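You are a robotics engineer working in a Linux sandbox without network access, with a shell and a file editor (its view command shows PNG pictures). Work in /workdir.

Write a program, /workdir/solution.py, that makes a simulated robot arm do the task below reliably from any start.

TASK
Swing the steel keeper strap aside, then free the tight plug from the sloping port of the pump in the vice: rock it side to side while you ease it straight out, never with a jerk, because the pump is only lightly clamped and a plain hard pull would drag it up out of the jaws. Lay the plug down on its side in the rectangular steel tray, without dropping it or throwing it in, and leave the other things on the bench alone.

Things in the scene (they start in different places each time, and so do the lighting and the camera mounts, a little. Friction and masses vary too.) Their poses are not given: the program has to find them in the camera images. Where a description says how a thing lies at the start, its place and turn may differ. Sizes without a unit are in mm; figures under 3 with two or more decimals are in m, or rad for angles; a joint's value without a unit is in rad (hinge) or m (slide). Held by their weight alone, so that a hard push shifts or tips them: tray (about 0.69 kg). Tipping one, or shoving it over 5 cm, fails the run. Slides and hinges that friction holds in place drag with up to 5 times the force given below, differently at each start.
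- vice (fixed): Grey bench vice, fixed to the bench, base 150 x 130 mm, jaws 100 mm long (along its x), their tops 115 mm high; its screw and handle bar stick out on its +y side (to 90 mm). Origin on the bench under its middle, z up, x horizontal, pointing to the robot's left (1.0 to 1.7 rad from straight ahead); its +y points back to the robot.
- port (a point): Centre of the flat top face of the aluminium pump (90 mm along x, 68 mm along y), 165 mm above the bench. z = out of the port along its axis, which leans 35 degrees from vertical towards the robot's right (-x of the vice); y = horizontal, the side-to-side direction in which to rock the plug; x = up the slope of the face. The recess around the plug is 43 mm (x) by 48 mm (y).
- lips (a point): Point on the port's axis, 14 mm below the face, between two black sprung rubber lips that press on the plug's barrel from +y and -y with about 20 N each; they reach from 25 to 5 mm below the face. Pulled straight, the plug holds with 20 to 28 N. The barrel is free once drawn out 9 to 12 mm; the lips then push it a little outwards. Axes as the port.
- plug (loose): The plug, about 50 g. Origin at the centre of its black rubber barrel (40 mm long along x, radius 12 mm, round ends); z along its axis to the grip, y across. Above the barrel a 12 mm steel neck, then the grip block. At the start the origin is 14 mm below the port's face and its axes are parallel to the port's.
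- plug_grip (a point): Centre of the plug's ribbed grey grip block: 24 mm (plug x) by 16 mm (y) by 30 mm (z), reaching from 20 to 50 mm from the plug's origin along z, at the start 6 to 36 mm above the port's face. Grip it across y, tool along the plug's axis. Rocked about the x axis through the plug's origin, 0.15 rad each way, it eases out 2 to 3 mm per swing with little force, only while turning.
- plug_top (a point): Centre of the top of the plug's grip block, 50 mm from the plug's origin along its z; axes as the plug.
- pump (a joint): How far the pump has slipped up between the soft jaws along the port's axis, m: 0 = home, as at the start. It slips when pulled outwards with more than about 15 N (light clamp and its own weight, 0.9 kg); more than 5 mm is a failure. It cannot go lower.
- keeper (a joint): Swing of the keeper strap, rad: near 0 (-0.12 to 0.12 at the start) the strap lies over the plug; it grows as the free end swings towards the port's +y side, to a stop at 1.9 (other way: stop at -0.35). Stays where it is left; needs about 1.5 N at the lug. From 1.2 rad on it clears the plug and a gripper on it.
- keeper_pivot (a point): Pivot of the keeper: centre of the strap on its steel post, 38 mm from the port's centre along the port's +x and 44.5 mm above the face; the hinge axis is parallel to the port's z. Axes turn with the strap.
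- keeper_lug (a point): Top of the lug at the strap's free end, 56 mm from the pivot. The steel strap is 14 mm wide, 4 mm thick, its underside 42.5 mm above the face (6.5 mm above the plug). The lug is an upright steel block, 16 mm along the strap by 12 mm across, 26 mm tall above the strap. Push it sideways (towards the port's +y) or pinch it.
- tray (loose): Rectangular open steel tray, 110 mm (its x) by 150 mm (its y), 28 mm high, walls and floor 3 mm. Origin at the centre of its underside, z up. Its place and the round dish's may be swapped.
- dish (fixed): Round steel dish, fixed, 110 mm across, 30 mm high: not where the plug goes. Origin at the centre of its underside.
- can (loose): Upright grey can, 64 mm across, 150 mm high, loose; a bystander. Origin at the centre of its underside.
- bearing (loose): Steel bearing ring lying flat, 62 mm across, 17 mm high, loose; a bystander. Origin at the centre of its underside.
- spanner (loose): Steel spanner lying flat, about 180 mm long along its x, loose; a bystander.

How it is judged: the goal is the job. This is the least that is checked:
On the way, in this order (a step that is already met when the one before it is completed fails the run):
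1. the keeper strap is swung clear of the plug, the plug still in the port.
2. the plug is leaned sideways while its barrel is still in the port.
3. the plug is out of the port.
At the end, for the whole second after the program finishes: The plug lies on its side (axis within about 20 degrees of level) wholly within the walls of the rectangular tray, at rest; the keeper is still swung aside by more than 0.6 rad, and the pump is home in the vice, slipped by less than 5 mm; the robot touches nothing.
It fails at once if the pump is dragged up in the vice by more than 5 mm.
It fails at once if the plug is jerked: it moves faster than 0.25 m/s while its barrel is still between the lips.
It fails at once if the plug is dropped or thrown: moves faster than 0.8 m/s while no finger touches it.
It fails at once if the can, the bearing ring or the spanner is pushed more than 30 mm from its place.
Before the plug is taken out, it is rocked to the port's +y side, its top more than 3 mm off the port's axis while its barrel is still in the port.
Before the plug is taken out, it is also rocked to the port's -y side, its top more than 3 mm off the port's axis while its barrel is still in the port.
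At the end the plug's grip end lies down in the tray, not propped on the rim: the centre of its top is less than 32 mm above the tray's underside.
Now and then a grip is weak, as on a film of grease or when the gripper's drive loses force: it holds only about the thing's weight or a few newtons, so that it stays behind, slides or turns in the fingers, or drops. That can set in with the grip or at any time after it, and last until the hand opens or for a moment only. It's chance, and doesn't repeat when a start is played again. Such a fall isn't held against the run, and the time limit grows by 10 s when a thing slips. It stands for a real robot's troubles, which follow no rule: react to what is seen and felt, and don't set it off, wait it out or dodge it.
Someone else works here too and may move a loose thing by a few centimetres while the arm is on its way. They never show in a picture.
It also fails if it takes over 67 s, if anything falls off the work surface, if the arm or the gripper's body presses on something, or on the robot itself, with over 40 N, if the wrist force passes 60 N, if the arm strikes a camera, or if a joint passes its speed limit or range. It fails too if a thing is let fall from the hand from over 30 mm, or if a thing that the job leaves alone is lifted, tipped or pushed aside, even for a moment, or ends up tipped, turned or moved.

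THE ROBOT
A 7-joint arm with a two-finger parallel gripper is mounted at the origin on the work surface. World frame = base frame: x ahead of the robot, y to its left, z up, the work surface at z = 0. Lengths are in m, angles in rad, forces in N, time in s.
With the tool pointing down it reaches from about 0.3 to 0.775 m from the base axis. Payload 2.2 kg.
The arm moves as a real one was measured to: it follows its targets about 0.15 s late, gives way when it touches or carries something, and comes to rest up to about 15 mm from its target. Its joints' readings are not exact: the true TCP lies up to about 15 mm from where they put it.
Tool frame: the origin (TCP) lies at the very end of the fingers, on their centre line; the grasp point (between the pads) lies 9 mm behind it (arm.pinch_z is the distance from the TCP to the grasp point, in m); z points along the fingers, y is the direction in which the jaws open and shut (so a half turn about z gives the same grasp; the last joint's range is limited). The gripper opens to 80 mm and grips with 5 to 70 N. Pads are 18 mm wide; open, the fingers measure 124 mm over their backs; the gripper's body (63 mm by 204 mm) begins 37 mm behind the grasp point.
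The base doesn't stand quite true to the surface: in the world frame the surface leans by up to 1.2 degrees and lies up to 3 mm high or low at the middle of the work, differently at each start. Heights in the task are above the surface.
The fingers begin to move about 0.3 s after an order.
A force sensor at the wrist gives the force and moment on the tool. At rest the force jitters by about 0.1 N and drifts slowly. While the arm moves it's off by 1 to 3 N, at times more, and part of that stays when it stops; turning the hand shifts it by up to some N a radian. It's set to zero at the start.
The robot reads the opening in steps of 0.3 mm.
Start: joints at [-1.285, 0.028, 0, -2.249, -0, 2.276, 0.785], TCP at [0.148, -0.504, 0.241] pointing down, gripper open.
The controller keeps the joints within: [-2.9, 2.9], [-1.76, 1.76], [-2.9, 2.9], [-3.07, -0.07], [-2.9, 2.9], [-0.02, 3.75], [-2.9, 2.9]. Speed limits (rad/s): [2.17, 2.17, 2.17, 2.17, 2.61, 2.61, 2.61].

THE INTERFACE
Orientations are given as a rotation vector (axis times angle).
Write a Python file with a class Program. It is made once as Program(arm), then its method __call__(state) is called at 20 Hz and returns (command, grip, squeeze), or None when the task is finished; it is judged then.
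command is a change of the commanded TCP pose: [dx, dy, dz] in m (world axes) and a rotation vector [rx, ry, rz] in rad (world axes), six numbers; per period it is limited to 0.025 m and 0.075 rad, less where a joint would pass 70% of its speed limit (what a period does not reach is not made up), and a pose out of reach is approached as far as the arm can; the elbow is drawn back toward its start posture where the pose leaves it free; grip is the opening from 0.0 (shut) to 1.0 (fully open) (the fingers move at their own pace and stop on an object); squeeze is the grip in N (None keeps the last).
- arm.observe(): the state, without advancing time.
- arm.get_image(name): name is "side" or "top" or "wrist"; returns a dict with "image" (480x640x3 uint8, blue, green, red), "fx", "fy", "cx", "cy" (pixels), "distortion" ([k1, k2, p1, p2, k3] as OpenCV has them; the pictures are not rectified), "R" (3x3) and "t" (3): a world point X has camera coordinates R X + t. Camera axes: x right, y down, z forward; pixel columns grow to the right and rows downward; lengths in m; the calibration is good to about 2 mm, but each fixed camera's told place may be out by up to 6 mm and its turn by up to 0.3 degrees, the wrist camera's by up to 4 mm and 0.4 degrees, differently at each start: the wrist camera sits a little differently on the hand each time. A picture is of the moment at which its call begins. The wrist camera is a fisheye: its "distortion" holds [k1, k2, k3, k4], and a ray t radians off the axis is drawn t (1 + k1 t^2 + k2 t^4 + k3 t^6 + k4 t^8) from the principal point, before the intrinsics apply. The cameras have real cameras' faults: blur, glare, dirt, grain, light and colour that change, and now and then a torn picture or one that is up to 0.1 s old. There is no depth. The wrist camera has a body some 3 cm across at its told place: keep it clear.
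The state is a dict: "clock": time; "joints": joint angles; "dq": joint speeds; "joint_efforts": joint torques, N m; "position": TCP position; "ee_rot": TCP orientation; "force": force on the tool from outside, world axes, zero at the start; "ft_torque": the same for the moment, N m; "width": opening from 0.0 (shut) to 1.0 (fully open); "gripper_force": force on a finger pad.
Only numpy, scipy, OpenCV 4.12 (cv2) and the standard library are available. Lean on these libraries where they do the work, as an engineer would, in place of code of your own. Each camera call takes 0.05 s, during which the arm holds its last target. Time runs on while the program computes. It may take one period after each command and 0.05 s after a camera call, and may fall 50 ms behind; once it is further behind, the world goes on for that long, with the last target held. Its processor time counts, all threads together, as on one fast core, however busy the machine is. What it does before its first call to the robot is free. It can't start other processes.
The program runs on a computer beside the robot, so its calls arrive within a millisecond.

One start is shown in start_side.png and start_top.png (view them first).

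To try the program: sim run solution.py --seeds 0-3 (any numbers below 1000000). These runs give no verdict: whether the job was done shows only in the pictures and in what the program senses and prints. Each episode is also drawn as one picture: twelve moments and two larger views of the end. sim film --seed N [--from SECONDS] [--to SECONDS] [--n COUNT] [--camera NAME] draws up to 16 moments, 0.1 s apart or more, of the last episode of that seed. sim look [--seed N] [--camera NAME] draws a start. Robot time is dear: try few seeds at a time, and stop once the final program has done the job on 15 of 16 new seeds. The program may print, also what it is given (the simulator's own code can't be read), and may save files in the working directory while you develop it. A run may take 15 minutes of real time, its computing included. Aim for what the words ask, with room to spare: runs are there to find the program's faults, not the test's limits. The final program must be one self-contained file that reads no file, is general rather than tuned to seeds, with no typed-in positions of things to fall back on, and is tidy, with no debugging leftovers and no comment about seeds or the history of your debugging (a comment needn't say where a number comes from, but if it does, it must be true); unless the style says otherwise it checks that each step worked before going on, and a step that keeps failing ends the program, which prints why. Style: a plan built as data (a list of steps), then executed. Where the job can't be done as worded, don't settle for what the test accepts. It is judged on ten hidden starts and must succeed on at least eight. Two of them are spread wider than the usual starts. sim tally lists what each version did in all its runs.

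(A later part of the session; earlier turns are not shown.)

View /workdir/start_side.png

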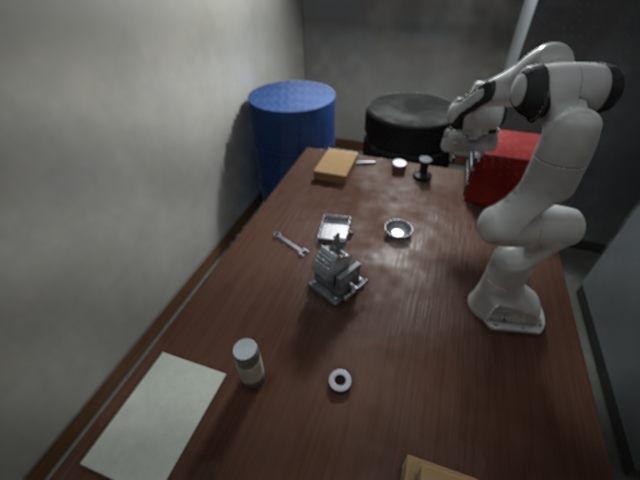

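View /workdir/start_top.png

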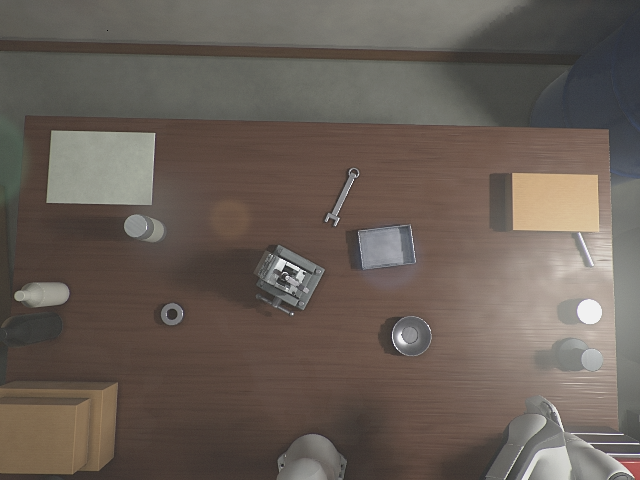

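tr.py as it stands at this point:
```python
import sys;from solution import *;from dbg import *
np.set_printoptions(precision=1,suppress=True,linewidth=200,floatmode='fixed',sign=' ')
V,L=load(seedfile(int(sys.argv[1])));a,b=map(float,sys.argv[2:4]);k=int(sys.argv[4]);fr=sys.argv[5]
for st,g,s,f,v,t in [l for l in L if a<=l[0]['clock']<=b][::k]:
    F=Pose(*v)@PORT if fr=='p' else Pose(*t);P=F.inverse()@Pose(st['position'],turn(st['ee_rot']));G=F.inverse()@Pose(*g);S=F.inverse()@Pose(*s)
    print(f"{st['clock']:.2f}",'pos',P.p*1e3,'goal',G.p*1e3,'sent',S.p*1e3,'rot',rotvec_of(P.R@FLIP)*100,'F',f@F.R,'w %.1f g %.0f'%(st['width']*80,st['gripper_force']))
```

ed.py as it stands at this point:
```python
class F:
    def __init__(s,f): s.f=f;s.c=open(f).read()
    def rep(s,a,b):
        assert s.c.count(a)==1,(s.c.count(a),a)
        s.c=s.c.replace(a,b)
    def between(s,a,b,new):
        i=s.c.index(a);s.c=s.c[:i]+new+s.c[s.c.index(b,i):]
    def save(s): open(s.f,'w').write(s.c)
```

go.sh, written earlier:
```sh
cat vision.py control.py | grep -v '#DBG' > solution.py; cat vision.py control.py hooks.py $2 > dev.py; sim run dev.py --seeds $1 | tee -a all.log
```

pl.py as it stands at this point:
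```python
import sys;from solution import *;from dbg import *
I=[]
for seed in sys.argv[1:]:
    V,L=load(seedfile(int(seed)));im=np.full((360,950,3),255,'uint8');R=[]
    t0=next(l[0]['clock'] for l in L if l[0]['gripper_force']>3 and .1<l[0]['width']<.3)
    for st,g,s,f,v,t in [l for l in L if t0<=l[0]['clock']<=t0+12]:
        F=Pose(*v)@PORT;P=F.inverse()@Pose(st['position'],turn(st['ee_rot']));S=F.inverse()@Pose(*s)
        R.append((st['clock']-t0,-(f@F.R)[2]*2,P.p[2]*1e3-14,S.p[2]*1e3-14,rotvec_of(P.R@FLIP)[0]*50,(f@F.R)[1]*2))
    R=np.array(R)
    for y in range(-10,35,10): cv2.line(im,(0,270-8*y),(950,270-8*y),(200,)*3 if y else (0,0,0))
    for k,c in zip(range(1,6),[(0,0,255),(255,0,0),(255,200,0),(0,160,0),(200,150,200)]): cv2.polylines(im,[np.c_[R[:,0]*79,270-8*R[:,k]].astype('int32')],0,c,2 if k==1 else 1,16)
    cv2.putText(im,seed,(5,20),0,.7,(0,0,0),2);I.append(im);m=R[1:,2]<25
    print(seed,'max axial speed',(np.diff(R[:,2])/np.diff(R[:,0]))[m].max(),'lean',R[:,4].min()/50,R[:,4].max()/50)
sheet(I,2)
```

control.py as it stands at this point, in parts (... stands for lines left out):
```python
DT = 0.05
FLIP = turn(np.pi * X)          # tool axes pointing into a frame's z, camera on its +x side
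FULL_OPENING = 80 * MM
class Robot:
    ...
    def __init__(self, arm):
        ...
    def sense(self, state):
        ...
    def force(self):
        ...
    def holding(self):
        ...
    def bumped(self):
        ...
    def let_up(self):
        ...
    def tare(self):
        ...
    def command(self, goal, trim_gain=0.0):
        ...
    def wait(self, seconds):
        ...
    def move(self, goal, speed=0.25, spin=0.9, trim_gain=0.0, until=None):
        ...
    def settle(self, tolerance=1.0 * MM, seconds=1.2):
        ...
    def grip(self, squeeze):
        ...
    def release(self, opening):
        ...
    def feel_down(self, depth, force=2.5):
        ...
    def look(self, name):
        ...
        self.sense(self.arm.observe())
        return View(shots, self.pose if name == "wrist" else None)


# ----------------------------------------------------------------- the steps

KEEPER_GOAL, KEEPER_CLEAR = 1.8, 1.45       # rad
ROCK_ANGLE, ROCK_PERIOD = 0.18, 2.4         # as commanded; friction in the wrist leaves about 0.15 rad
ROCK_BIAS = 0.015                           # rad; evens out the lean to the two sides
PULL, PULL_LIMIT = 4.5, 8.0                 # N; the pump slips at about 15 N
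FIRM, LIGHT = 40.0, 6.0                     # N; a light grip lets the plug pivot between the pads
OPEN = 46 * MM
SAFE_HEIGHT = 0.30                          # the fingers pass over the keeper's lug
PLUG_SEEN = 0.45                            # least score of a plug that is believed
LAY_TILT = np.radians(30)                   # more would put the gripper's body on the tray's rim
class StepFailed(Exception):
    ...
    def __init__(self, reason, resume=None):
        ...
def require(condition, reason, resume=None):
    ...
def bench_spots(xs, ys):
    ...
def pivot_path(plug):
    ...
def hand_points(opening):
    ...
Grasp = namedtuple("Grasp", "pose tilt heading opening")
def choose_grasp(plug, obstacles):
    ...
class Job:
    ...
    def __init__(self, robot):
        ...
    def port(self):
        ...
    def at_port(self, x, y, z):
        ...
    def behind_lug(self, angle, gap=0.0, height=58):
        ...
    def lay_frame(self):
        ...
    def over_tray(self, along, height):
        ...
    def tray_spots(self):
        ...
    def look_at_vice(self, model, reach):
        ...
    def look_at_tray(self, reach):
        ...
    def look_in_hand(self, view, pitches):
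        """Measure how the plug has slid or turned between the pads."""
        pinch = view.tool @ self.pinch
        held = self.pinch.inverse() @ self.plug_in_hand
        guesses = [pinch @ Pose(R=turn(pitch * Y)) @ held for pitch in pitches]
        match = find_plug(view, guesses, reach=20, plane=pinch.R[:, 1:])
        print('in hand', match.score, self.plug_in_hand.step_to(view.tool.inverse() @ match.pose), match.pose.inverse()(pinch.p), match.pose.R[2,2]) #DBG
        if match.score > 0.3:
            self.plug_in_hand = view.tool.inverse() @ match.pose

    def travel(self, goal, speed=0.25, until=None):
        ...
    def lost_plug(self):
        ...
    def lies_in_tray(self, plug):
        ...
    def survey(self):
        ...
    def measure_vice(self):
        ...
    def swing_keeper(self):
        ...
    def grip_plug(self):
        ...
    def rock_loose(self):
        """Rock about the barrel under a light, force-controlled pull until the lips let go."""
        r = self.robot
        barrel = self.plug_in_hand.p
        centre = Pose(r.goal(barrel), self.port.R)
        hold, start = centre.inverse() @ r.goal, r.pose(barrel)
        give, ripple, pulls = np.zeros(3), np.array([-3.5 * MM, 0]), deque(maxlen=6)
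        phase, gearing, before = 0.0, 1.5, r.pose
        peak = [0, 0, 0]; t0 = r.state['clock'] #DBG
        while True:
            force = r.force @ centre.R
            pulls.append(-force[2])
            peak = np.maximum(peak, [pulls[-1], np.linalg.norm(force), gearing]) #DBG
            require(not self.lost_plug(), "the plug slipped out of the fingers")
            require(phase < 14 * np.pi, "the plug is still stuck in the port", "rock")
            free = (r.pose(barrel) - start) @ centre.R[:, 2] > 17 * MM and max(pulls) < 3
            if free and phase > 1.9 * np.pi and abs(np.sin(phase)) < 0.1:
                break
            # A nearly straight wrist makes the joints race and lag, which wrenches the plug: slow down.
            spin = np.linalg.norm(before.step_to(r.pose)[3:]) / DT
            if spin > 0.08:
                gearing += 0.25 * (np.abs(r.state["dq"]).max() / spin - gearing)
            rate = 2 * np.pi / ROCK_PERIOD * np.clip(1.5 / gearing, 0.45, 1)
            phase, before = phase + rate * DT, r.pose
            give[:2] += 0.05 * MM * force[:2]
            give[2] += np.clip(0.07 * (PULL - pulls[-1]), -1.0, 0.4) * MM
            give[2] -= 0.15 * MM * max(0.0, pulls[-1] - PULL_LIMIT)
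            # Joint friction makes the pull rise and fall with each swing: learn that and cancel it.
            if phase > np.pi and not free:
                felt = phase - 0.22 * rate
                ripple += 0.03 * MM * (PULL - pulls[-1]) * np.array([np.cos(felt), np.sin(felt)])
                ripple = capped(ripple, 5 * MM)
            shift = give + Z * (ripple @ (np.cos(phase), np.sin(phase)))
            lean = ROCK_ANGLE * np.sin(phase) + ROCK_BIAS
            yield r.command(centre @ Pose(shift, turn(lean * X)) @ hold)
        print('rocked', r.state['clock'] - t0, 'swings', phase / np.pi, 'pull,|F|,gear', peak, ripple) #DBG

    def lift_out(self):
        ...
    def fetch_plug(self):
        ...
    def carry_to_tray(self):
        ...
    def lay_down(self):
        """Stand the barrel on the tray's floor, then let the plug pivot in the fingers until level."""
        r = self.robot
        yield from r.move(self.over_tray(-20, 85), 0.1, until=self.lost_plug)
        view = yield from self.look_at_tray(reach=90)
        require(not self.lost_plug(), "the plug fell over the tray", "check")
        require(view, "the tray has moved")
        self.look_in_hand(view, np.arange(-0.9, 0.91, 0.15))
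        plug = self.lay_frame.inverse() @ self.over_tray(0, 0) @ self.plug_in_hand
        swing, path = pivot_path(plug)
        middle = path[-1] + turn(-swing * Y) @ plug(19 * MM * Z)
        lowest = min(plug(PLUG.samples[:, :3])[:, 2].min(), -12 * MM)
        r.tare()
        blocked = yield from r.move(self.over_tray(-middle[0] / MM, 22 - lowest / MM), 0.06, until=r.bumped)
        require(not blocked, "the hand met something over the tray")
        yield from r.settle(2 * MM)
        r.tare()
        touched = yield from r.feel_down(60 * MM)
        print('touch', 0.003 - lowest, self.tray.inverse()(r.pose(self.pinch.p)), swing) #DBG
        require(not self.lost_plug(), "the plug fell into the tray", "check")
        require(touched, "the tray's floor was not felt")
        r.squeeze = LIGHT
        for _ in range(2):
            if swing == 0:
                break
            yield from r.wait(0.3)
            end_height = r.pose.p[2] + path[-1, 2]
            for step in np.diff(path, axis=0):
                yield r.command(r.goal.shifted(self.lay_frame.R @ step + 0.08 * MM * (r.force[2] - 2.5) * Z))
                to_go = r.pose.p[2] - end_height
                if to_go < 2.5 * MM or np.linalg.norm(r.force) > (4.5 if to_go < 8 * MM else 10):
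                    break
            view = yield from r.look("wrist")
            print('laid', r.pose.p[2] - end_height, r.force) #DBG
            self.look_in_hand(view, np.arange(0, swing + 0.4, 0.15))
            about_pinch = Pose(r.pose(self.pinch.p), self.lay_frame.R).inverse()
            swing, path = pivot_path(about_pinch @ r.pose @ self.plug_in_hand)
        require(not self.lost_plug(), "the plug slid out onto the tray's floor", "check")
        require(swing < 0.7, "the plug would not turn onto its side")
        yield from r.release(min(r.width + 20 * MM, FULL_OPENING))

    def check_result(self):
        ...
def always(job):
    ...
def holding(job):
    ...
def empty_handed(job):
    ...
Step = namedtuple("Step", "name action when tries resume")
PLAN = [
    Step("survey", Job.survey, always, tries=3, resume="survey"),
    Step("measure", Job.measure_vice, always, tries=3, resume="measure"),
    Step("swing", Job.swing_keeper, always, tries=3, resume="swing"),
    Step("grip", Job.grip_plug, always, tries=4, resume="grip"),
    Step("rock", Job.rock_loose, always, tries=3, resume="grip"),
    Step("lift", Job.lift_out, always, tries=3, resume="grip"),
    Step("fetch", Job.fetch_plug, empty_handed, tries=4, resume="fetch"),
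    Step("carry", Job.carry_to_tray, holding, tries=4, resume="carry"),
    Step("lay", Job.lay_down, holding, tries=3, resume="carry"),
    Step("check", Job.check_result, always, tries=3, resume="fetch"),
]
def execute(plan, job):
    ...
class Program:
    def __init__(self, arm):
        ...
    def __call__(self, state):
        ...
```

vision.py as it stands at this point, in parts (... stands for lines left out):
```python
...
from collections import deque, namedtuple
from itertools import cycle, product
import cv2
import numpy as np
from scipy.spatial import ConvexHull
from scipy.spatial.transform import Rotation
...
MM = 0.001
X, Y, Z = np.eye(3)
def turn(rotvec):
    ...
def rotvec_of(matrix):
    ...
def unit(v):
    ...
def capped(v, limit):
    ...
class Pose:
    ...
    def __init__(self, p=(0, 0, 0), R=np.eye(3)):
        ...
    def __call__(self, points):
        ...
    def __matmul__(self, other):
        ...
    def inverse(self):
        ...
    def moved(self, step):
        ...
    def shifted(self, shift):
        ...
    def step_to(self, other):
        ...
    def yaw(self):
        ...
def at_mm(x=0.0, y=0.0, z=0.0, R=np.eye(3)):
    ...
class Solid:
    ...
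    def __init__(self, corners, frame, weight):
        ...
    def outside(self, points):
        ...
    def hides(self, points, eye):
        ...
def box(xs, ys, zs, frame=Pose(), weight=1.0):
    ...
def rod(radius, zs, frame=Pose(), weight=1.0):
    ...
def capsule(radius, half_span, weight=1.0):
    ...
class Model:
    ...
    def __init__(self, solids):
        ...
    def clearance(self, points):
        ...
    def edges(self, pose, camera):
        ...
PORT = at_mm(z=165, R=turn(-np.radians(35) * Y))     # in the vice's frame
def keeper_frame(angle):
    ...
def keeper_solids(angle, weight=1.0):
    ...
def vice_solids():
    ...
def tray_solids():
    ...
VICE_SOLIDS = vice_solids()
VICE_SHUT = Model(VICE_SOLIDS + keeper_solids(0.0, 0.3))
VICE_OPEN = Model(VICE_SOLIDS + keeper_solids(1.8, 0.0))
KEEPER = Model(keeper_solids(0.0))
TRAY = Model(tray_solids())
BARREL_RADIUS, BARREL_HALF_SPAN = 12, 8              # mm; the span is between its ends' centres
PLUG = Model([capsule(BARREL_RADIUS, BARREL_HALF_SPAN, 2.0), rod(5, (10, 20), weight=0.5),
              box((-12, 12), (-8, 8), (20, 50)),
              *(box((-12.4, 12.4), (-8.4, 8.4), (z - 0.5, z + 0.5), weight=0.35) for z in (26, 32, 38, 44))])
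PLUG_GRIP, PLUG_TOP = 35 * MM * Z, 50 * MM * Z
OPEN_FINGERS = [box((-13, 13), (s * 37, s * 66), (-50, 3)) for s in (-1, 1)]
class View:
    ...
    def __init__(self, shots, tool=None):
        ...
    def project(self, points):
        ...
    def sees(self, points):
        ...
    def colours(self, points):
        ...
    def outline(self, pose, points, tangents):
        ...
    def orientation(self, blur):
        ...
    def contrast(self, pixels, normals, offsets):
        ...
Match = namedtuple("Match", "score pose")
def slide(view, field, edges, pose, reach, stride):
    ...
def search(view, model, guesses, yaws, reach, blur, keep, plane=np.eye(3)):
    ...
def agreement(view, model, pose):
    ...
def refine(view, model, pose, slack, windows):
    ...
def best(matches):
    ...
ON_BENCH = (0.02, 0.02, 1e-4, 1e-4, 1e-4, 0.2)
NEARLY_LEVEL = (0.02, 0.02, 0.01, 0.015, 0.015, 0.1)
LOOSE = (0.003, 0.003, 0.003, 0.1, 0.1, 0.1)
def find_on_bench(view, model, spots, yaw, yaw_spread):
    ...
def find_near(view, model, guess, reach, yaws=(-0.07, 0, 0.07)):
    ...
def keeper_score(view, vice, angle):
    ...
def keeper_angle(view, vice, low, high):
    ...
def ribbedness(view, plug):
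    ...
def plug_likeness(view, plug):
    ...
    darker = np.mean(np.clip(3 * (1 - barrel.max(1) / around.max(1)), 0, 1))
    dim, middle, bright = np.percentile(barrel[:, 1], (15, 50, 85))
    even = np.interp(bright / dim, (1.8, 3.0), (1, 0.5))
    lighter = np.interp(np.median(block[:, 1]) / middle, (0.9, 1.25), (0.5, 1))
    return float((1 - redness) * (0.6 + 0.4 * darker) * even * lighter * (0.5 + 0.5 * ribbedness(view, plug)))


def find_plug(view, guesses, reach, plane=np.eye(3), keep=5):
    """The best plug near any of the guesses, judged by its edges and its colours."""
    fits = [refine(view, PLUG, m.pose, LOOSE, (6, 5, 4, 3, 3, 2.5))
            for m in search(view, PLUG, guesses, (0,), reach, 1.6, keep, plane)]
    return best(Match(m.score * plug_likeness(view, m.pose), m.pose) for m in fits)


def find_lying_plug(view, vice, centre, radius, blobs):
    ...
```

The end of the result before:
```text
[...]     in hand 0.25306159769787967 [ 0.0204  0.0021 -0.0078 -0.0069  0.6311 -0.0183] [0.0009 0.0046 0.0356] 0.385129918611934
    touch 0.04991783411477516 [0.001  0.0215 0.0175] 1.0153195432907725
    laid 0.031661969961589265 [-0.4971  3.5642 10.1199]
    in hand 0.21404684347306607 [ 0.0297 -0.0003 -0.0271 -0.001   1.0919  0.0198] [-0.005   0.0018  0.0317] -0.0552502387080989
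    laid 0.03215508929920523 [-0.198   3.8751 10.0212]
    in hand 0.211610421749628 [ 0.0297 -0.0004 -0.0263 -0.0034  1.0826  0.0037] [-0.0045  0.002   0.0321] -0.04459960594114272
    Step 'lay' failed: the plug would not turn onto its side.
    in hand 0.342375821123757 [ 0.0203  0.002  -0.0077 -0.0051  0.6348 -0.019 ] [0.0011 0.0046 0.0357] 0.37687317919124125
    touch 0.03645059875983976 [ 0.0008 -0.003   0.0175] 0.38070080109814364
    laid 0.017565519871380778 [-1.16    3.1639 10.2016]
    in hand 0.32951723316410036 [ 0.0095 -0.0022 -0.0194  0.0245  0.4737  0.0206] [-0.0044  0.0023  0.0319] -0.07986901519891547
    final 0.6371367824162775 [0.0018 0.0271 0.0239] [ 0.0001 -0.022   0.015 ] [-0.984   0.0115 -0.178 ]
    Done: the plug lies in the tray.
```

```bash
cd /workdir; python3 pl.py 112 139 19 137; python3 tr.py 112 17.5 29 4 p | cut -c1-150; python3 - <<'E'
exec(open('kin.py').read().split('for seed in')[0])
q0=np.array([-1.285,.028,0,-2.249,0,2.276,.785])
for seed in (112,139,19,137,165,12,3):
    V,L=load(seedfile(seed))
    for t in (7,16):
        q=[l for l in L if l[0]['clock']>t][0][0]['joints'];n=np.linalg.svd(fk(q)[1])[2][-1];n*=np.sign(n[2]);print(seed,t,q,n,round(n@(q0-q),2))
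V,L=load(seedfile(112))
for l in [l for l in L if 17.5<l[0]['clock']<23][::5]: print(round(l[0]['clock'],2),l[0]['joints'],round(gear(l[0]['joints']),1))
E
```

View /workdir/m.png

```text
112 max axial speed 18.392313013750957 lean -0.1301458918207947 0.1900211419325421
139 max axial speed 27.537256176977998 lean -0.1635044311617947 0.17586265787783126
19 max axial speed 18.645489327142588 lean -0.16241706552725557 0.2650155179281255
137 max axial speed 31.686507501589364 lean -0.1481842021346522 0.15741565240490807
17.52 pos [  0.5   0.3  14.7] goal [ 0.0 -0.0 14.2] sent [  1.8   4.0  19.0] rot [ 0.1 -0.3 -0.2] F [ 0.1 -0.1  0.1] w 30.5 g 0
17.73 pos [  0.5   1.5  14.7] goal [ 0.0 -0.0 14.2] sent [  1.8   4.0  19.0] rot [ 0.4 -0.4 -0.1] F [ 0.3  1.5  1.3] w 15.6 g 40
17.93 pos [  0.5   1.6  14.7] goal [ 0.1 -2.4 11.6] sent [  1.9   1.7  16.5] rot [ 0.5 -0.5 -0.2] F [ 0.2  0.3  0.4] w 15.6 g 40
18.12 pos [ 0.1 -1.1 14.6] goal [-0.3 -3.6 14.0] sent [  1.5   0.4  18.8] rot [ 6.6 -1.6  1.6] F [-1.8  3.8  5.1] w 15.6 g 40
18.32 pos [-0.7 -2.0 15.0] goal [-0.5 -4.2 16.5] sent [ 1.3 -0.2 21.4] rot [14.3 -2.0  1.9] F [ 0.6  1.3 -3.3] w 15.6 g 40
18.52 pos [-1.0 -2.5 15.6] goal [-0.3 -4.3 15.4] sent [ 1.5 -0.3 20.3] rot [18.1 -1.8  2.0] F [  0.7  -1.9 -11.7] w 15.6 g 40
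18.73 pos [-1.0 -2.5 15.6] goal [-0.1 -3.2 14.4] sent [  1.7   0.8  19.3] rot [18.6 -1.8  2.0] F [ 0.9 -1.8 -8.9] w 15.6 g 40
18.93 pos [-0.8 -2.6 15.4] goal [-0.4 -1.2 15.8] sent [  1.4   2.9  20.7] rot [16.8 -1.9  0.6] F [-1.9 -0.7  2.5] w 15.6 g 40
19.12 pos [-0.3 -0.3 15.7] goal [-0.7  1.1 17.4] sent [  1.1   5.1  22.2] rot [ 9.3 -2.2 -0.3] F [-1.5 -1.8  0.9] w 15.6 g 40
19.32 pos [  0.1   3.7  17.2] goal [-0.7  2.1 14.7] sent [  1.1   6.1  19.5] rot [ 0.3 -2.5 -0.5] F [  1.3  -6.7 -13.4] w 15.6 g 40
19.52 pos [  0.3   4.3  17.6] goal [-0.4  1.9 10.4] sent [  1.4   5.9  15.2] rot [-6.6 -3.5 -0.6] F [ 0.7 -5.0 -4.4] w 15.6 g 40
19.73 pos [  0.3   4.7  17.8] goal [-0.5  1.5 10.9] sent [  1.3   5.5  15.8] rot [-10.7  -4.1  -0.4] F [-0.0 -3.8  0.7] w 15.6 g 40
19.93 pos [  0.4   4.9  17.9] goal [-0.5  0.9 11.9] sent [  1.3   5.0  16.7] rot [-12.5  -4.1  -0.3] F [-0.4 -3.4 -0.1] w 15.6 g 40
20.12 pos [  0.4   4.7  18.0] goal [-0.6  0.2 12.7] sent [  1.2   4.2  17.5] rot [-13.0  -4.1  -0.3] F [-0.4 -2.8 -0.5] w 15.6 g 40
20.32 pos [  0.3   4.5  18.0] goal [-0.7 -0.7 13.5] sent [  1.1   3.4  18.4] rot [-13.0  -4.1  -0.3] F [-0.1 -1.9  0.4] w 15.6 g 40
20.52 pos [  0.5   3.3  18.0] goal [-0.9 -1.2 14.8] sent [  0.9   2.8  19.6] rot [-12.6  -3.5   0.8] F [-1.6  2.0  3.9] w 15.6 g 40
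20.73 pos [  0.7   2.6  18.0] goal [-1.2 -1.4 16.7] sent [  0.6   2.7  21.5] rot [-11.3  -2.2   1.0] F [-0.7  4.1  3.8] w 15.6 g 40
20.93 pos [  0.9   2.6  18.1] goal [-1.3 -1.6 18.3] sent [  0.5   2.4  23.1] rot [-9.0 -1.3  1.2] F [-0.5  3.5  2.1] w 15.6 g 40
21.12 pos [  0.8   1.9  18.2] goal [-1.3 -2.1 19.6] sent [  0.5   2.0  24.4] rot [-5.7 -1.1  1.4] F [ 0.0  3.6  0.8] w 15.6 g 40
21.32 pos [  0.5   1.2  18.8] goal [-1.3 -2.7 20.8] sent [  0.5   1.4  25.6] rot [-1.7 -1.3  1.6] F [-0.3  3.5  1.0] w 15.6 g 40
21.52 pos [  0.1   0.2  19.4] goal [-1.4 -3.5 21.2] sent [  0.4   0.5  26.1] rot [ 2.7 -1.4  1.7] F [-0.5  2.7 -0.6] w 15.6 g 40
21.73 pos [-0.3 -1.1 20.0] goal [-1.6 -4.6 21.3] sent [ 0.2 -0.5 26.1] rot [ 7.9 -1.6  1.8] F [-0.9  2.7 -0.6] w 15.6 g 40
21.93 pos [-0.9 -1.8 20.7] goal [-1.5 -5.4 21.3] sent [ 0.3 -1.4 26.1] rot [13.4 -1.9  1.9] F [ 1.4  1.1 -2.2] w 15.6 g 40
22.12 pos [-1.3 -2.5 21.3] goal [-1.2 -5.7 18.7] sent [ 0.6 -1.7 23.5] rot [17.7 -2.1  2.0] F [ 1.1 -1.1 -9.3] w 15.6 g 40
22.32 pos [-1.4 -2.9 21.2] goal [-1.1 -4.7 19.1] sent [ 0.7 -0.7 24.0] rot [18.7 -2.2  2.0] F [ 0.8 -0.5 -5.2] w 15.6 g 40
22.52 pos [-1.3 -3.0 21.1] goal [-1.1 -2.6 21.6] sent [  0.7   1.4  26.5] rot [18.1 -2.3  1.5] F [-1.0 -0.2 -0.1] w 15.6 g 40
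22.73 pos [-0.9 -1.1 21.4] goal [-1.3 -0.1 25.8] sent [  0.5   3.9  30.6] rot [12.1 -2.1  0.0] F [-1.5 -1.6 -0.4] w 15.6 g 40
22.93 pos [-0.6  2.2 22.8] goal [-1.4  1.5 27.0] sent [  0.4   5.6  31.9] rot [ 2.9 -2.0 -0.4] F [ 1.5 -4.4 -8.7] w 15.6 g 40
23.12 pos [-0.4  4.6 24.4] goal [-1.0  1.4 19.5] sent [  0.8   5.5  24.4] rot [-5.0 -2.7 -0.6] F [  1.6  -6.3 -12.8] w 15.6 g 40
23.32 pos [-0.3  4.9 24.5] goal [-0.9  0.9 19.2] sent [  0.9   5.0  24.1] rot [-10.2  -3.7  -0.4] F [ 0.2 -4.1 -2.2] w 15.6 g 40
23.52 pos [-0.2  4.9 24.7] goal [-0.9  0.4 20.6] sent [  0.9   4.4  25.4] rot [-12.3  -3.8  -0.3] F [-0.4 -3.1 -2.2] w 15.6 g 40
23.73 pos [-0.2  4.9 24.8] goal [-1.0 -0.3 21.3] sent [  0.8   3.7  26.2] rot [-12.7  -3.8  -0.3] F [-0.3 -2.8 -3.1] w 15.6 g 40
23.93 pos [-0.2  4.7 24.9] goal [-1.0 -1.2 21.6] sent [  0.8   2.8  26.4] rot [-12.7  -3.8  -0.2] F [ 0.1 -2.3 -4.2] w 15.6 g 40
24.12 pos [-0.0  3.3 24.8] goal [-1.2 -1.8 22.4] sent [  0.6   2.2  27.2] rot [-12.3  -3.2   0.9] F [-1.5  2.3  0.7] w 15.6 g 40
24.32 pos [  0.2   2.4  24.7] goal [-1.4 -1.9 24.4] sent [  0.4   2.2  29.2] rot [-11.2  -1.9   1.1] F [-0.3  5.2  3.8] w 15.6 g 40
24.52 pos [  0.3   2.6  24.9] goal [-1.5 -2.1 25.5] sent [  0.3   1.9  30.4] rot [-8.8 -1.1  1.4] F [-0.5  3.4  1.8] w 15.6 g 40
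24.73 pos [  0.1   1.8  25.2] goal [-1.6 -2.5 26.6] sent [  0.2   1.5  31.4] rot [-5.2 -1.2  1.6] F [-0.6  4.1  1.5] w 15.6 g 40
24.93 pos [-0.3  1.0 25.8] goal [-1.8 -3.1 27.2] sent [  0.0   0.9  32.1] rot [-1.1 -1.4  1.7] F [-0.9  3.0  1.0] w 15.6 g 40
25.12 pos [-0.7 -0.1 26.4] goal [-2.0 -4.2 27.6] sent [-0.2 -0.1 32.4] rot [ 3.5 -1.6  1.9] F [-1.0  3.0  1.6] w 15.6 g 40
25.32 pos [-1.2 -1.5 27.1] goal [-2.2 -5.2 27.6] sent [-0.4 -1.2 32.5] rot [ 9.1 -1.9  2.0] F [-1.3  3.0  1.4] w 15.6 g 40
25.52 pos [-2.0 -2.1 28.0] goal [-2.1 -6.0 26.0] sent [-0.3 -2.0 30.8] rot [14.8 -2.2  2.2] F [ 1.0  0.5 -3.2] w 15.6 g 40
25.73 pos [-2.4 -3.1 29.3] goal [-2.0 -5.8 25.6] sent [-0.2 -1.7 30.5] rot [18.5 -2.7  2.3] F [ 0.1  0.6  1.4] w 15.6 g 40
25.93 pos [-2.5 -3.2 29.5] goal [-2.0 -4.2 27.2] sent [-0.2 -0.2 32.1] rot [19.0 -2.8  2.3] F [-0.1  0.7  3.5] w 15.6 g 40
26.12 pos [-2.2 -2.9 29.6] goal [-2.2 -1.8 29.8] sent [-0.5  2.3 34.6] rot [17.7 -2.8  1.6] F [-1.7  0.9  4.3] w 15.6 g 40
26.32 pos [-1.5 -0.4 30.7] goal [-2.6  0.8 32.7] sent [-0.8  4.8 37.6] rot [ 9.6 -2.3 -0.1] F [-1.4 -1.3  1.1] w 15.6 g 40
26.52 pos [-1.3  3.8 32.9] goal [-2.7  2.5 34.9] sent [-0.9  6.6 39.7] rot [ 0.2 -2.4 -0.5] F [ 0.3 -1.4 -0.7] w 15.6 g 40
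26.73 pos [-4.0  9.6 36.4] goal [-2.7  3.5 36.8] sent [-0.9  7.5 41.6] rot [-6.7 -2.5 -0.3] F [-0.3  0.2 -0.6] w 15.6 g 40
26.93 pos [-3.4 11.3 39.2] goal [-2.8  3.9 38.6] sent [-1.0  7.9 43.4] rot [-10.5  -2.9  -0.2] F [-0.5 -0.1 -0.4] w 15.6 g 40
27.12 pos [-3.0 11.6 40.5] goal [-2.9  3.9 40.3] sent [-1.1  7.9 45.2] rot [-12.0  -2.9  -0.1] F [-0.2  0.0 -0.5] w 15.6 g 40
27.32 pos [-3.5 10.3 40.9] goal [-2.9  3.4 42.1] sent [-1.1  7.4 46.9] rot [-12.4  -2.8  -0.2] F [-0.3  0.1 -0.5] w 15.6 g 40
27.52 pos [-1.7  5.9 42.2] goal [-3.0  2.7 43.7] sent [-1.2  6.7 48.5] rot [-12.5  -2.4   1.2] F [-0.4  0.3 -0.5] w 15.6 g 40
27.73 pos [-0.8  2.6 43.5] goal [-3.1  1.7 45.1] sent [-1.3  5.7 49.9] rot [-11.9  -1.1   1.6] F [-0.5 -0.1 -0.5] w 15.6 g 40
27.93 pos [-1.1  1.3 44.5] goal [-3.1  0.7 46.2] sent [-1.3  4.7 51.1] rot [-9.1 -0.9  1.8] F [-0.1  0.3 -0.9] w 15.6 g 40
28.12 pos [-1.2 -0.4 45.9] goal [-3.2 -0.5 47.3] sent [-1.4  3.5 52.2] rot [-5.4 -1.3  1.9] F [-0.6 -0.2 -0.6] w 15.6 g 40
28.32 pos [-1.0 -1.5 46.9] goal [-3.2 -0.9 50.5] sent [-1.5  3.1 55.4] rot [-1.2 -1.6  2.0] F [-0.4  0.1 -0.5] w 15.6 g 40
28.52 pos [-1.8 -2.5 49.3] goal [-3.2 -0.9 60.3] sent [-1.5  3.1 65.1] rot [ 0.4 -1.6  2.0] F [-0.3 -0.1 -0.6] w 15.6 g 40
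28.73 pos [-0.6 -2.8 57.1] goal [-3.2 -0.9 70.0] sent [-1.5  3.1 74.9] rot [ 0.3 -1.4  2.1] F [-0.4  0.2 -0.5] w 15.6 g 40
28.93 pos [ 0.1 -2.5 68.1] goal [-3.8 -1.5 73.2] sent [-2.0  2.5 78.0] rot [ 0.3 -1.9  2.0] F [ 0.1 -0.1 -0.5] w 15.6 g 40
112 7 [ 0.42 -0.3   0.01 -2.78  1.21  2.8  -0.9 ] [-0.68  0.01  0.67  0.03  0.22 -0.18 -0.13] 0.77
112 16 [ 0.84 -0.03 -0.21 -2.61  1.65  2.96 -1.2 ] [-0.71  0.    0.71 -0.    0.   -0.02  0.  ] 1.66
139 7 [ 0.44 -0.3  -0.07 -2.75  1.11  2.74 -0.87] [-0.67  0.02  0.67  0.03  0.23 -0.17 -0.15] 0.81
139 16 [ 0.8  -0.05 -0.24 -2.6   1.45  2.87 -1.06] [-0.71  0.01  0.7   0.    0.02 -0.03 -0.01] 1.62
19 7 [ 0.16  0.04  0.07 -2.38  1.05  2.64 -0.91] [-0.7   0.    0.71 -0.   -0.03  0.02  0.02] 1.03
19 16 [ 0.35  0.16  0.03 -2.33  1.23  2.76 -0.98] [-0.69  0.    0.71 -0.01 -0.11  0.09  0.06] 1.3
137 7 [-0.5   0.53  0.31 -1.7   0.5   2.1  -1.15] [-0.57  0.09  0.68 -0.03 -0.38  0.13  0.21] 0.83
137 16 [-0.38  0.48  0.25 -1.84  0.61  2.21 -1.18] [-0.6   0.06  0.67 -0.03 -0.35  0.14  0.2 ] 0.98
165 7 [-0.15  0.22  0.2  -2.1   0.68  2.17 -1.25] [-0.68  0.03  0.71 -0.02 -0.16  0.08  0.1 ] 0.94
165 16 [ 0.06  0.21  0.09 -2.24  0.81  2.31 -1.3 ] [-0.68  0.01  0.7  -0.02 -0.15  0.09  0.09] 1.17
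12 7 [ 0.12  0.31  0.22 -2.09  0.84  2.68 -0.74] [-0.64  0.04  0.67 -0.04 -0.3   0.13  0.18] 1.21
12 16 [ 0.19  0.39  0.26 -2.05  0.89  2.79 -0.7 ] [-0.6   0.05  0.63 -0.05 -0.39  0.16  0.23] 1.32
3 7 [-0.01 -0.14 -0.03 -2.54  0.84  2.29 -1.25] [-0.71  0.01  0.7   0.01  0.1  -0.07 -0.07] 0.71
3 16 [ 0.29 -0.07 -0.13 -2.63  1.09  2.5  -1.37] [-0.71  0.01  0.7   0.01  0.04 -0.04 -0.03] 1.11
17.52 [ 0.74 -0.05 -0.13 -2.62  1.65  2.93 -1.2 ] 2.2
17.77 [ 0.73 -0.05 -0.11 -2.62  1.65  2.93 -1.2 ] 2.2
18.02 [ 0.71 -0.05 -0.11 -2.62  1.62  2.9  -1.19] 2.1
18.27 [ 0.65 -0.05 -0.13 -2.63  1.47  2.76 -1.12] 1.5
18.52 [ 0.63 -0.05 -0.14 -2.62  1.39  2.69 -1.08] 1.3
18.77 [ 0.62 -0.05 -0.14 -2.62  1.38  2.68 -1.07] 1.3
19.02 [ 0.62 -0.06 -0.1  -2.63  1.46  2.75 -1.1 ] 1.4
19.27 [ 0.65 -0.06 -0.05 -2.63  1.66  2.89 -1.22] 2.1
19.52 [ 0.66 -0.04 -0.01 -2.6   1.93  2.99 -1.43] 3.1
19.77 [ 0.66 -0.03 -0.01 -2.57  2.11  3.03 -1.62] 4.0
20.02 [ 0.66 -0.03 -0.   -2.56  2.18  3.05 -1.68] 4.3
20.27 [ 0.66 -0.03  0.   -2.55  2.18  3.05 -1.68] 4.3
20.52 [ 0.65 -0.03  0.01 -2.56  2.14  3.05 -1.65] 4.3
20.77 [ 0.65 -0.03  0.01 -2.57  2.01  3.05 -1.52] 3.9
21.02 [ 0.64 -0.04  0.01 -2.6   1.87  3.01 -1.39] 3.2
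21.27 [ 0.63 -0.06  0.   -2.62  1.73  2.96 -1.28] 2.5
21.52 [ 0.61 -0.07 -0.02 -2.64  1.6   2.89 -1.19] 2.0
21.77 [ 0.58 -0.07 -0.04 -2.64  1.49  2.8  -1.12] 1.6
22.02 [ 0.56 -0.08 -0.06 -2.64  1.4   2.71 -1.08] 1.3
22.27 [ 0.55 -0.07 -0.07 -2.63  1.37  2.67 -1.07] 1.3
22.52 [ 0.55 -0.07 -0.07 -2.63  1.38  2.68 -1.07] 1.3
22.77 [ 0.57 -0.08 -0.03 -2.65  1.49  2.79 -1.1 ] 1.5
```

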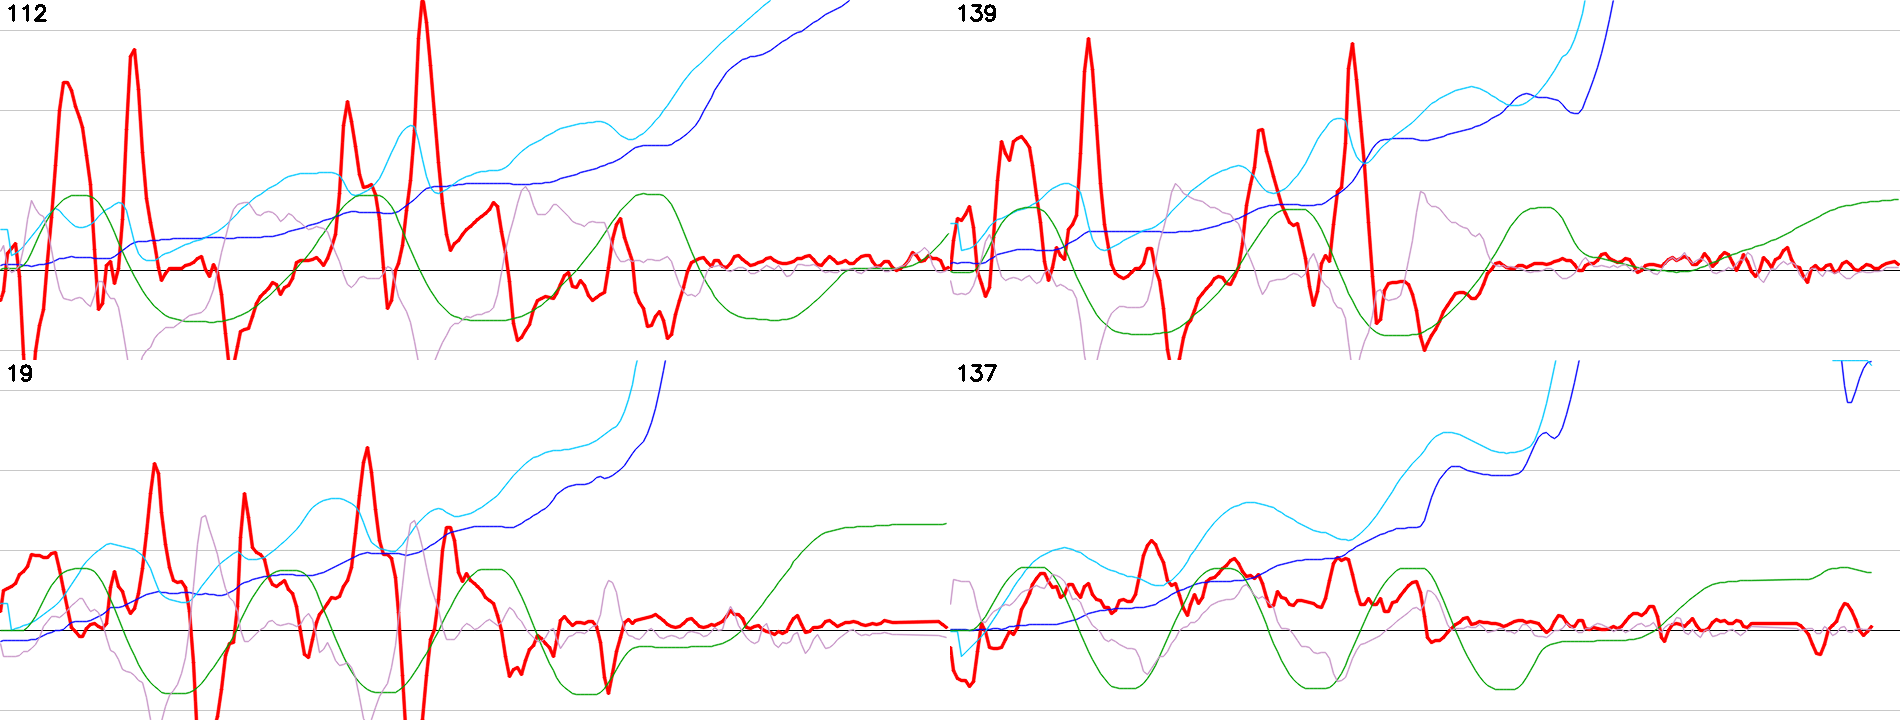

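```bash
cd /workdir; python3 - <<'E'
from ed import F
c=F('control.py')
c.rep('''        give, ripple, pulls = np.zeros(3), np.array([-3.5 * MM, 0]), deque(maxlen=6)
        phase, gearing, before = 0.0, 1.5, r.pose
''','''        # Near the wrist's singular posture its joints race and lag, which wrenches the plug: go slower.
        joints = r.state["joints"]
        ease = np.interp(np.hypot((joints[4] - np.pi / 2) / 2, joints[5] - np.pi), (0.3, 0.56), (0, 1))
        rate = 2 * np.pi / np.interp(ease, (0, 1), ROCK_PERIODS)
        give, ripple = np.zeros(3), np.array([-3.5 * MM * ease, 0])
        phase, pulls = 0.0, deque(maxlen=6)
''')
c.between('            # A nearly straight wrist','            give[:2] +=','            phase += rate * DT\n')
c.rep('np.linalg.norm(force), gearing]','np.linalg.norm(force), ease]');c.rep('|F|,gear','|F|,ease')
c.between('ROCK_ANGLE, ROCK_PERIOD','ROCK_BIAS =','''ROCK_ANGLE = 0.18                           # rad; friction in the wrist leaves about 0.15 of it
ROCK_PERIODS = (5.4, 2.4)                   # s; in an awkward and in an easy posture
''')
c.rep('0.07 * (PULL - pulls[-1])','0.06 * (PULL - pulls[-1])')
c.rep('ripple += 0.03 * MM *','ripple += 0.012 * MM * rate *')
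c.rep('''plane=pinch.R[:, 1:])
''','''plane=pinch.R[:, 1:], doubt=0.3)
''')
c.rep('''        if match.score > 0.3:
            self.plug_in_hand''','''        if match.score > 0.25:
            self.plug_in_hand''')
c.rep('(4.5 if to_go < 8 * MM else 10)','(4.5 if to_go < 8 * MM else 8)')
c.save()
v=F('vision.py')
v.rep('''plane=np.eye(3), keep=5):
    """The best plug near any of the guesses, judged by its edges and its colours."""''','''plane=np.eye(3), keep=5, doubt=1.0):
    """The best plug near the guesses, judged by its edges and, as far as there is doubt, its colours."""''')
v.rep('m.score * plug_likeness(view, m.pose)','m.score * (1 - doubt + doubt * plug_likeness(view, m.pose))')
v.save()
E
for s in 19 112 139 216; do bash go.sh $s | grep -v '^    \(>\|LOG\|tray\|vice\)\|drawn\|1 run'; done; python3 pl.py 112 139 19 216
```

View /workdir/m.png

```text
seed 19: ran (45.95 s, 2.9 s of it while the program computed)
  peaks (forces smoothed over 0.04 s; joint_speed as a share of its limit): {'wrist_N': 12.75, 'joint_speed': 0.47}
  printed:
    top 0.8845388304017752 [ 0.5445  0.2292 -0.    ] 1.0533836786903983 0.9467975931347156 [ 0.5263 -0.0424  0.    ] -0.013857770916122222
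    keeper 1.8
    grip 0.015582608695652176 [ 0.0912 -1.4681 -2.4518] [ 0.2986  0.1963  0.0866 -2.3028  1.2581  2.7804 -1.0101]
    rocked 10.75 swings 4.976800553259187 pull,|F|,ease [10.9879 12.7313  0.36  ] [ 0.0006 -0.0001]
    in hand 0.5459352489629071 [ 0.0001 -0.0019 -0.0031 -0.0045 -0.0163 -0.0012] [-0.0006 -0.0021  0.0338] 0.865624841296494
    touch 0.047916178752120224 [-0.0017  0.0247  0.0495] 1.0634793897149883
    laid 0.0012419574302404129 [-0.5271 -0.1074  2.3116]
    in hand 0.590421772908633 [ 0.0301  0.0003 -0.0209  0.0004  1.0572  0.0299] [-0.004  -0.0024  0.0325] 0.001270550480854076
    final 0.6793357761511073 [-0.0012  0.017   0.0234] [-0.0012 -0.0325  0.0164] [-0.9899 -0.0079 -0.1417]
    Done: the plug lies in the tray.
seed 112: ran (48.33 s, 2.88 s of it while the program computed)
  peaks (forces smoothed over 0.04 s; joint_speed as a share of its limit): {'wrist_N': 14.67, 'joint_speed': 0.47}
  printed:
    top 0.7791098226515192 [0.4046 0.248  0.    ] 1.0376540167455075 0.9381442925421197 [ 0.4913 -0.0701  0.    ] 0.14474013995022994
    keeper 1.8
    grip 0.015582608695652176 [ 0.5364 -0.0552 -1.5704] [ 0.7296 -0.0476 -0.1127 -2.6207  1.6508  2.9283 -1.2006]
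    rocked 13.45 swings 4.981481481481457 pull,|F|,ease [14.3703 15.3898  0.    ] [ 0.0028 -0.0014]
    in hand 0.6138233594121993 [ 0.0006  0.0022 -0.0004 -0.0099  0.0083 -0.001 ] [-0.0003  0.0018  0.0367] 0.8326799647143879
    touch 0.0502289632694247 [-0.0021  0.0232  0.0511] 1.0389267015494947
    laid -0.0009096766665336389 [-0.4312 -0.251   1.8616]
    in hand 0.546980350970776 [ 0.0342  0.0001 -0.0224  0.0153  1.096   0.0454] [-0.003   0.0015  0.0375] -0.05795636622543918
    final 0.7216792750897156 [0.0014 0.0204 0.0233] [ 0.0027 -0.0288  0.014 ] [-0.9798  0.0733 -0.1859]
    Done: the plug lies in the tray.
seed 139: ran (48.34 s, 2.84 s of it while the program computed)
  peaks (forces smoothed over 0.04 s; joint_speed as a share of its limit): {'wrist_N': 13.77, 'joint_speed': 0.49}
  printed:
    top 0.8145524681087898 [ 0.4251  0.2354 -0.    ] 1.0350181088865023 0.8864568874590045 [ 0.4071 -0.2061  0.    ] -0.15067449580329836
    keeper 1.7599999999999998
    grip 0.015582608695652176 [ 0.6679 -1.3213 -2.7829] [ 0.7161 -0.0616 -0.1612 -2.6139  1.4426  2.8741 -1.0608]
    rocked 13.45 swings 4.981481481481457 pull,|F|,ease [12.6559 13.888   0.    ] [ 0.0021 -0.0009]
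    in hand 0.7480892412264324 [ 0.0007 -0.0015  0.     -0.0098 -0.011   0.0084] [-0.0011 -0.0018  0.037 ] 0.8581588832450217
    touch 0.05037268776676128 [-0.0026  0.0224  0.0514] 1.0582154320961517
    laid 0.0008559413088537471 [-0.4749 -0.3742  2.1428]
    in hand 0.7434486185570293 [ 0.0357 -0.0001 -0.0272 -0.0214  1.2585 -0.0855] [-0.0023 -0.0006  0.0377] -0.19778405796264562
    final 0.8344133574993596 [0.0007 0.0192 0.0158] [-0.0003 -0.0303  0.0087] [-0.9897 -0.0232 -0.1415]
    Done: the plug lies in the tray.
seed 216: ran (41.43 s, 2.83 s of it while the program computed)
  peaks (forces smoothed over 0.04 s; joint_speed as a share of its limit): {'wrist_N': 8.83, 'joint_speed': 0.36}; upsets: ['tray was moved 17 mm at 2.5 s']
  printed:
    top 0.8721719438183555 [ 0.6991  0.1316 -0.    ] 1.4260047732695786 0.9285378668546058 [ 0.3814 -0.2234  0.    ] -0.019165114459164835
    keeper 1.8
    grip 0.015582608695652176 [-0.2456  6.8116  4.7993] [-0.1874  0.6382  0.2967 -1.622   0.5281  2.2885 -0.9095]
    rocked 8.399999999999999 swings 7.000000000000022 pull,|F|,ease [6.6671 8.3362 1.    ] [-0.0044 -0.0016]
    in hand 0.49111310502348826 [ 0.001   0.0023 -0.0006  0.0068  0.0321 -0.0022] [0.0002 0.0025 0.0363] 0.8472160120833195
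    touch 0.04989443350917511 [-0.0023  0.0227  0.0493] 1.015107344887099
    laid 0.006515740265896349 [-0.3414 -0.317   2.8942]
    in hand 0.42533202269071885 [ 0.0301 -0.0006 -0.0222 -0.01    1.0281 -0.0289] [-0.0028  0.0022  0.034 ] -0.0005821760234482018
    final 0.6664133932927504 [0.004  0.0163 0.0234] [ 0.0019 -0.0327  0.0141] [-0.9818  0.0346 -0.1868]
    Done: the plug lies in the tray.
112 max axial speed 9.226150935956394 lean -0.12591100402995206 0.1873452988510168
139 max axial speed 14.830399093178956 lean -0.15127629984612917 0.15876164060877682
19 max axial speed 39.81199243101514 lean -0.1584762338569249 0.15272390111189416
216 max axial speed 30.444301143271442 lean -0.15147256417185226 0.16688319585778266
```

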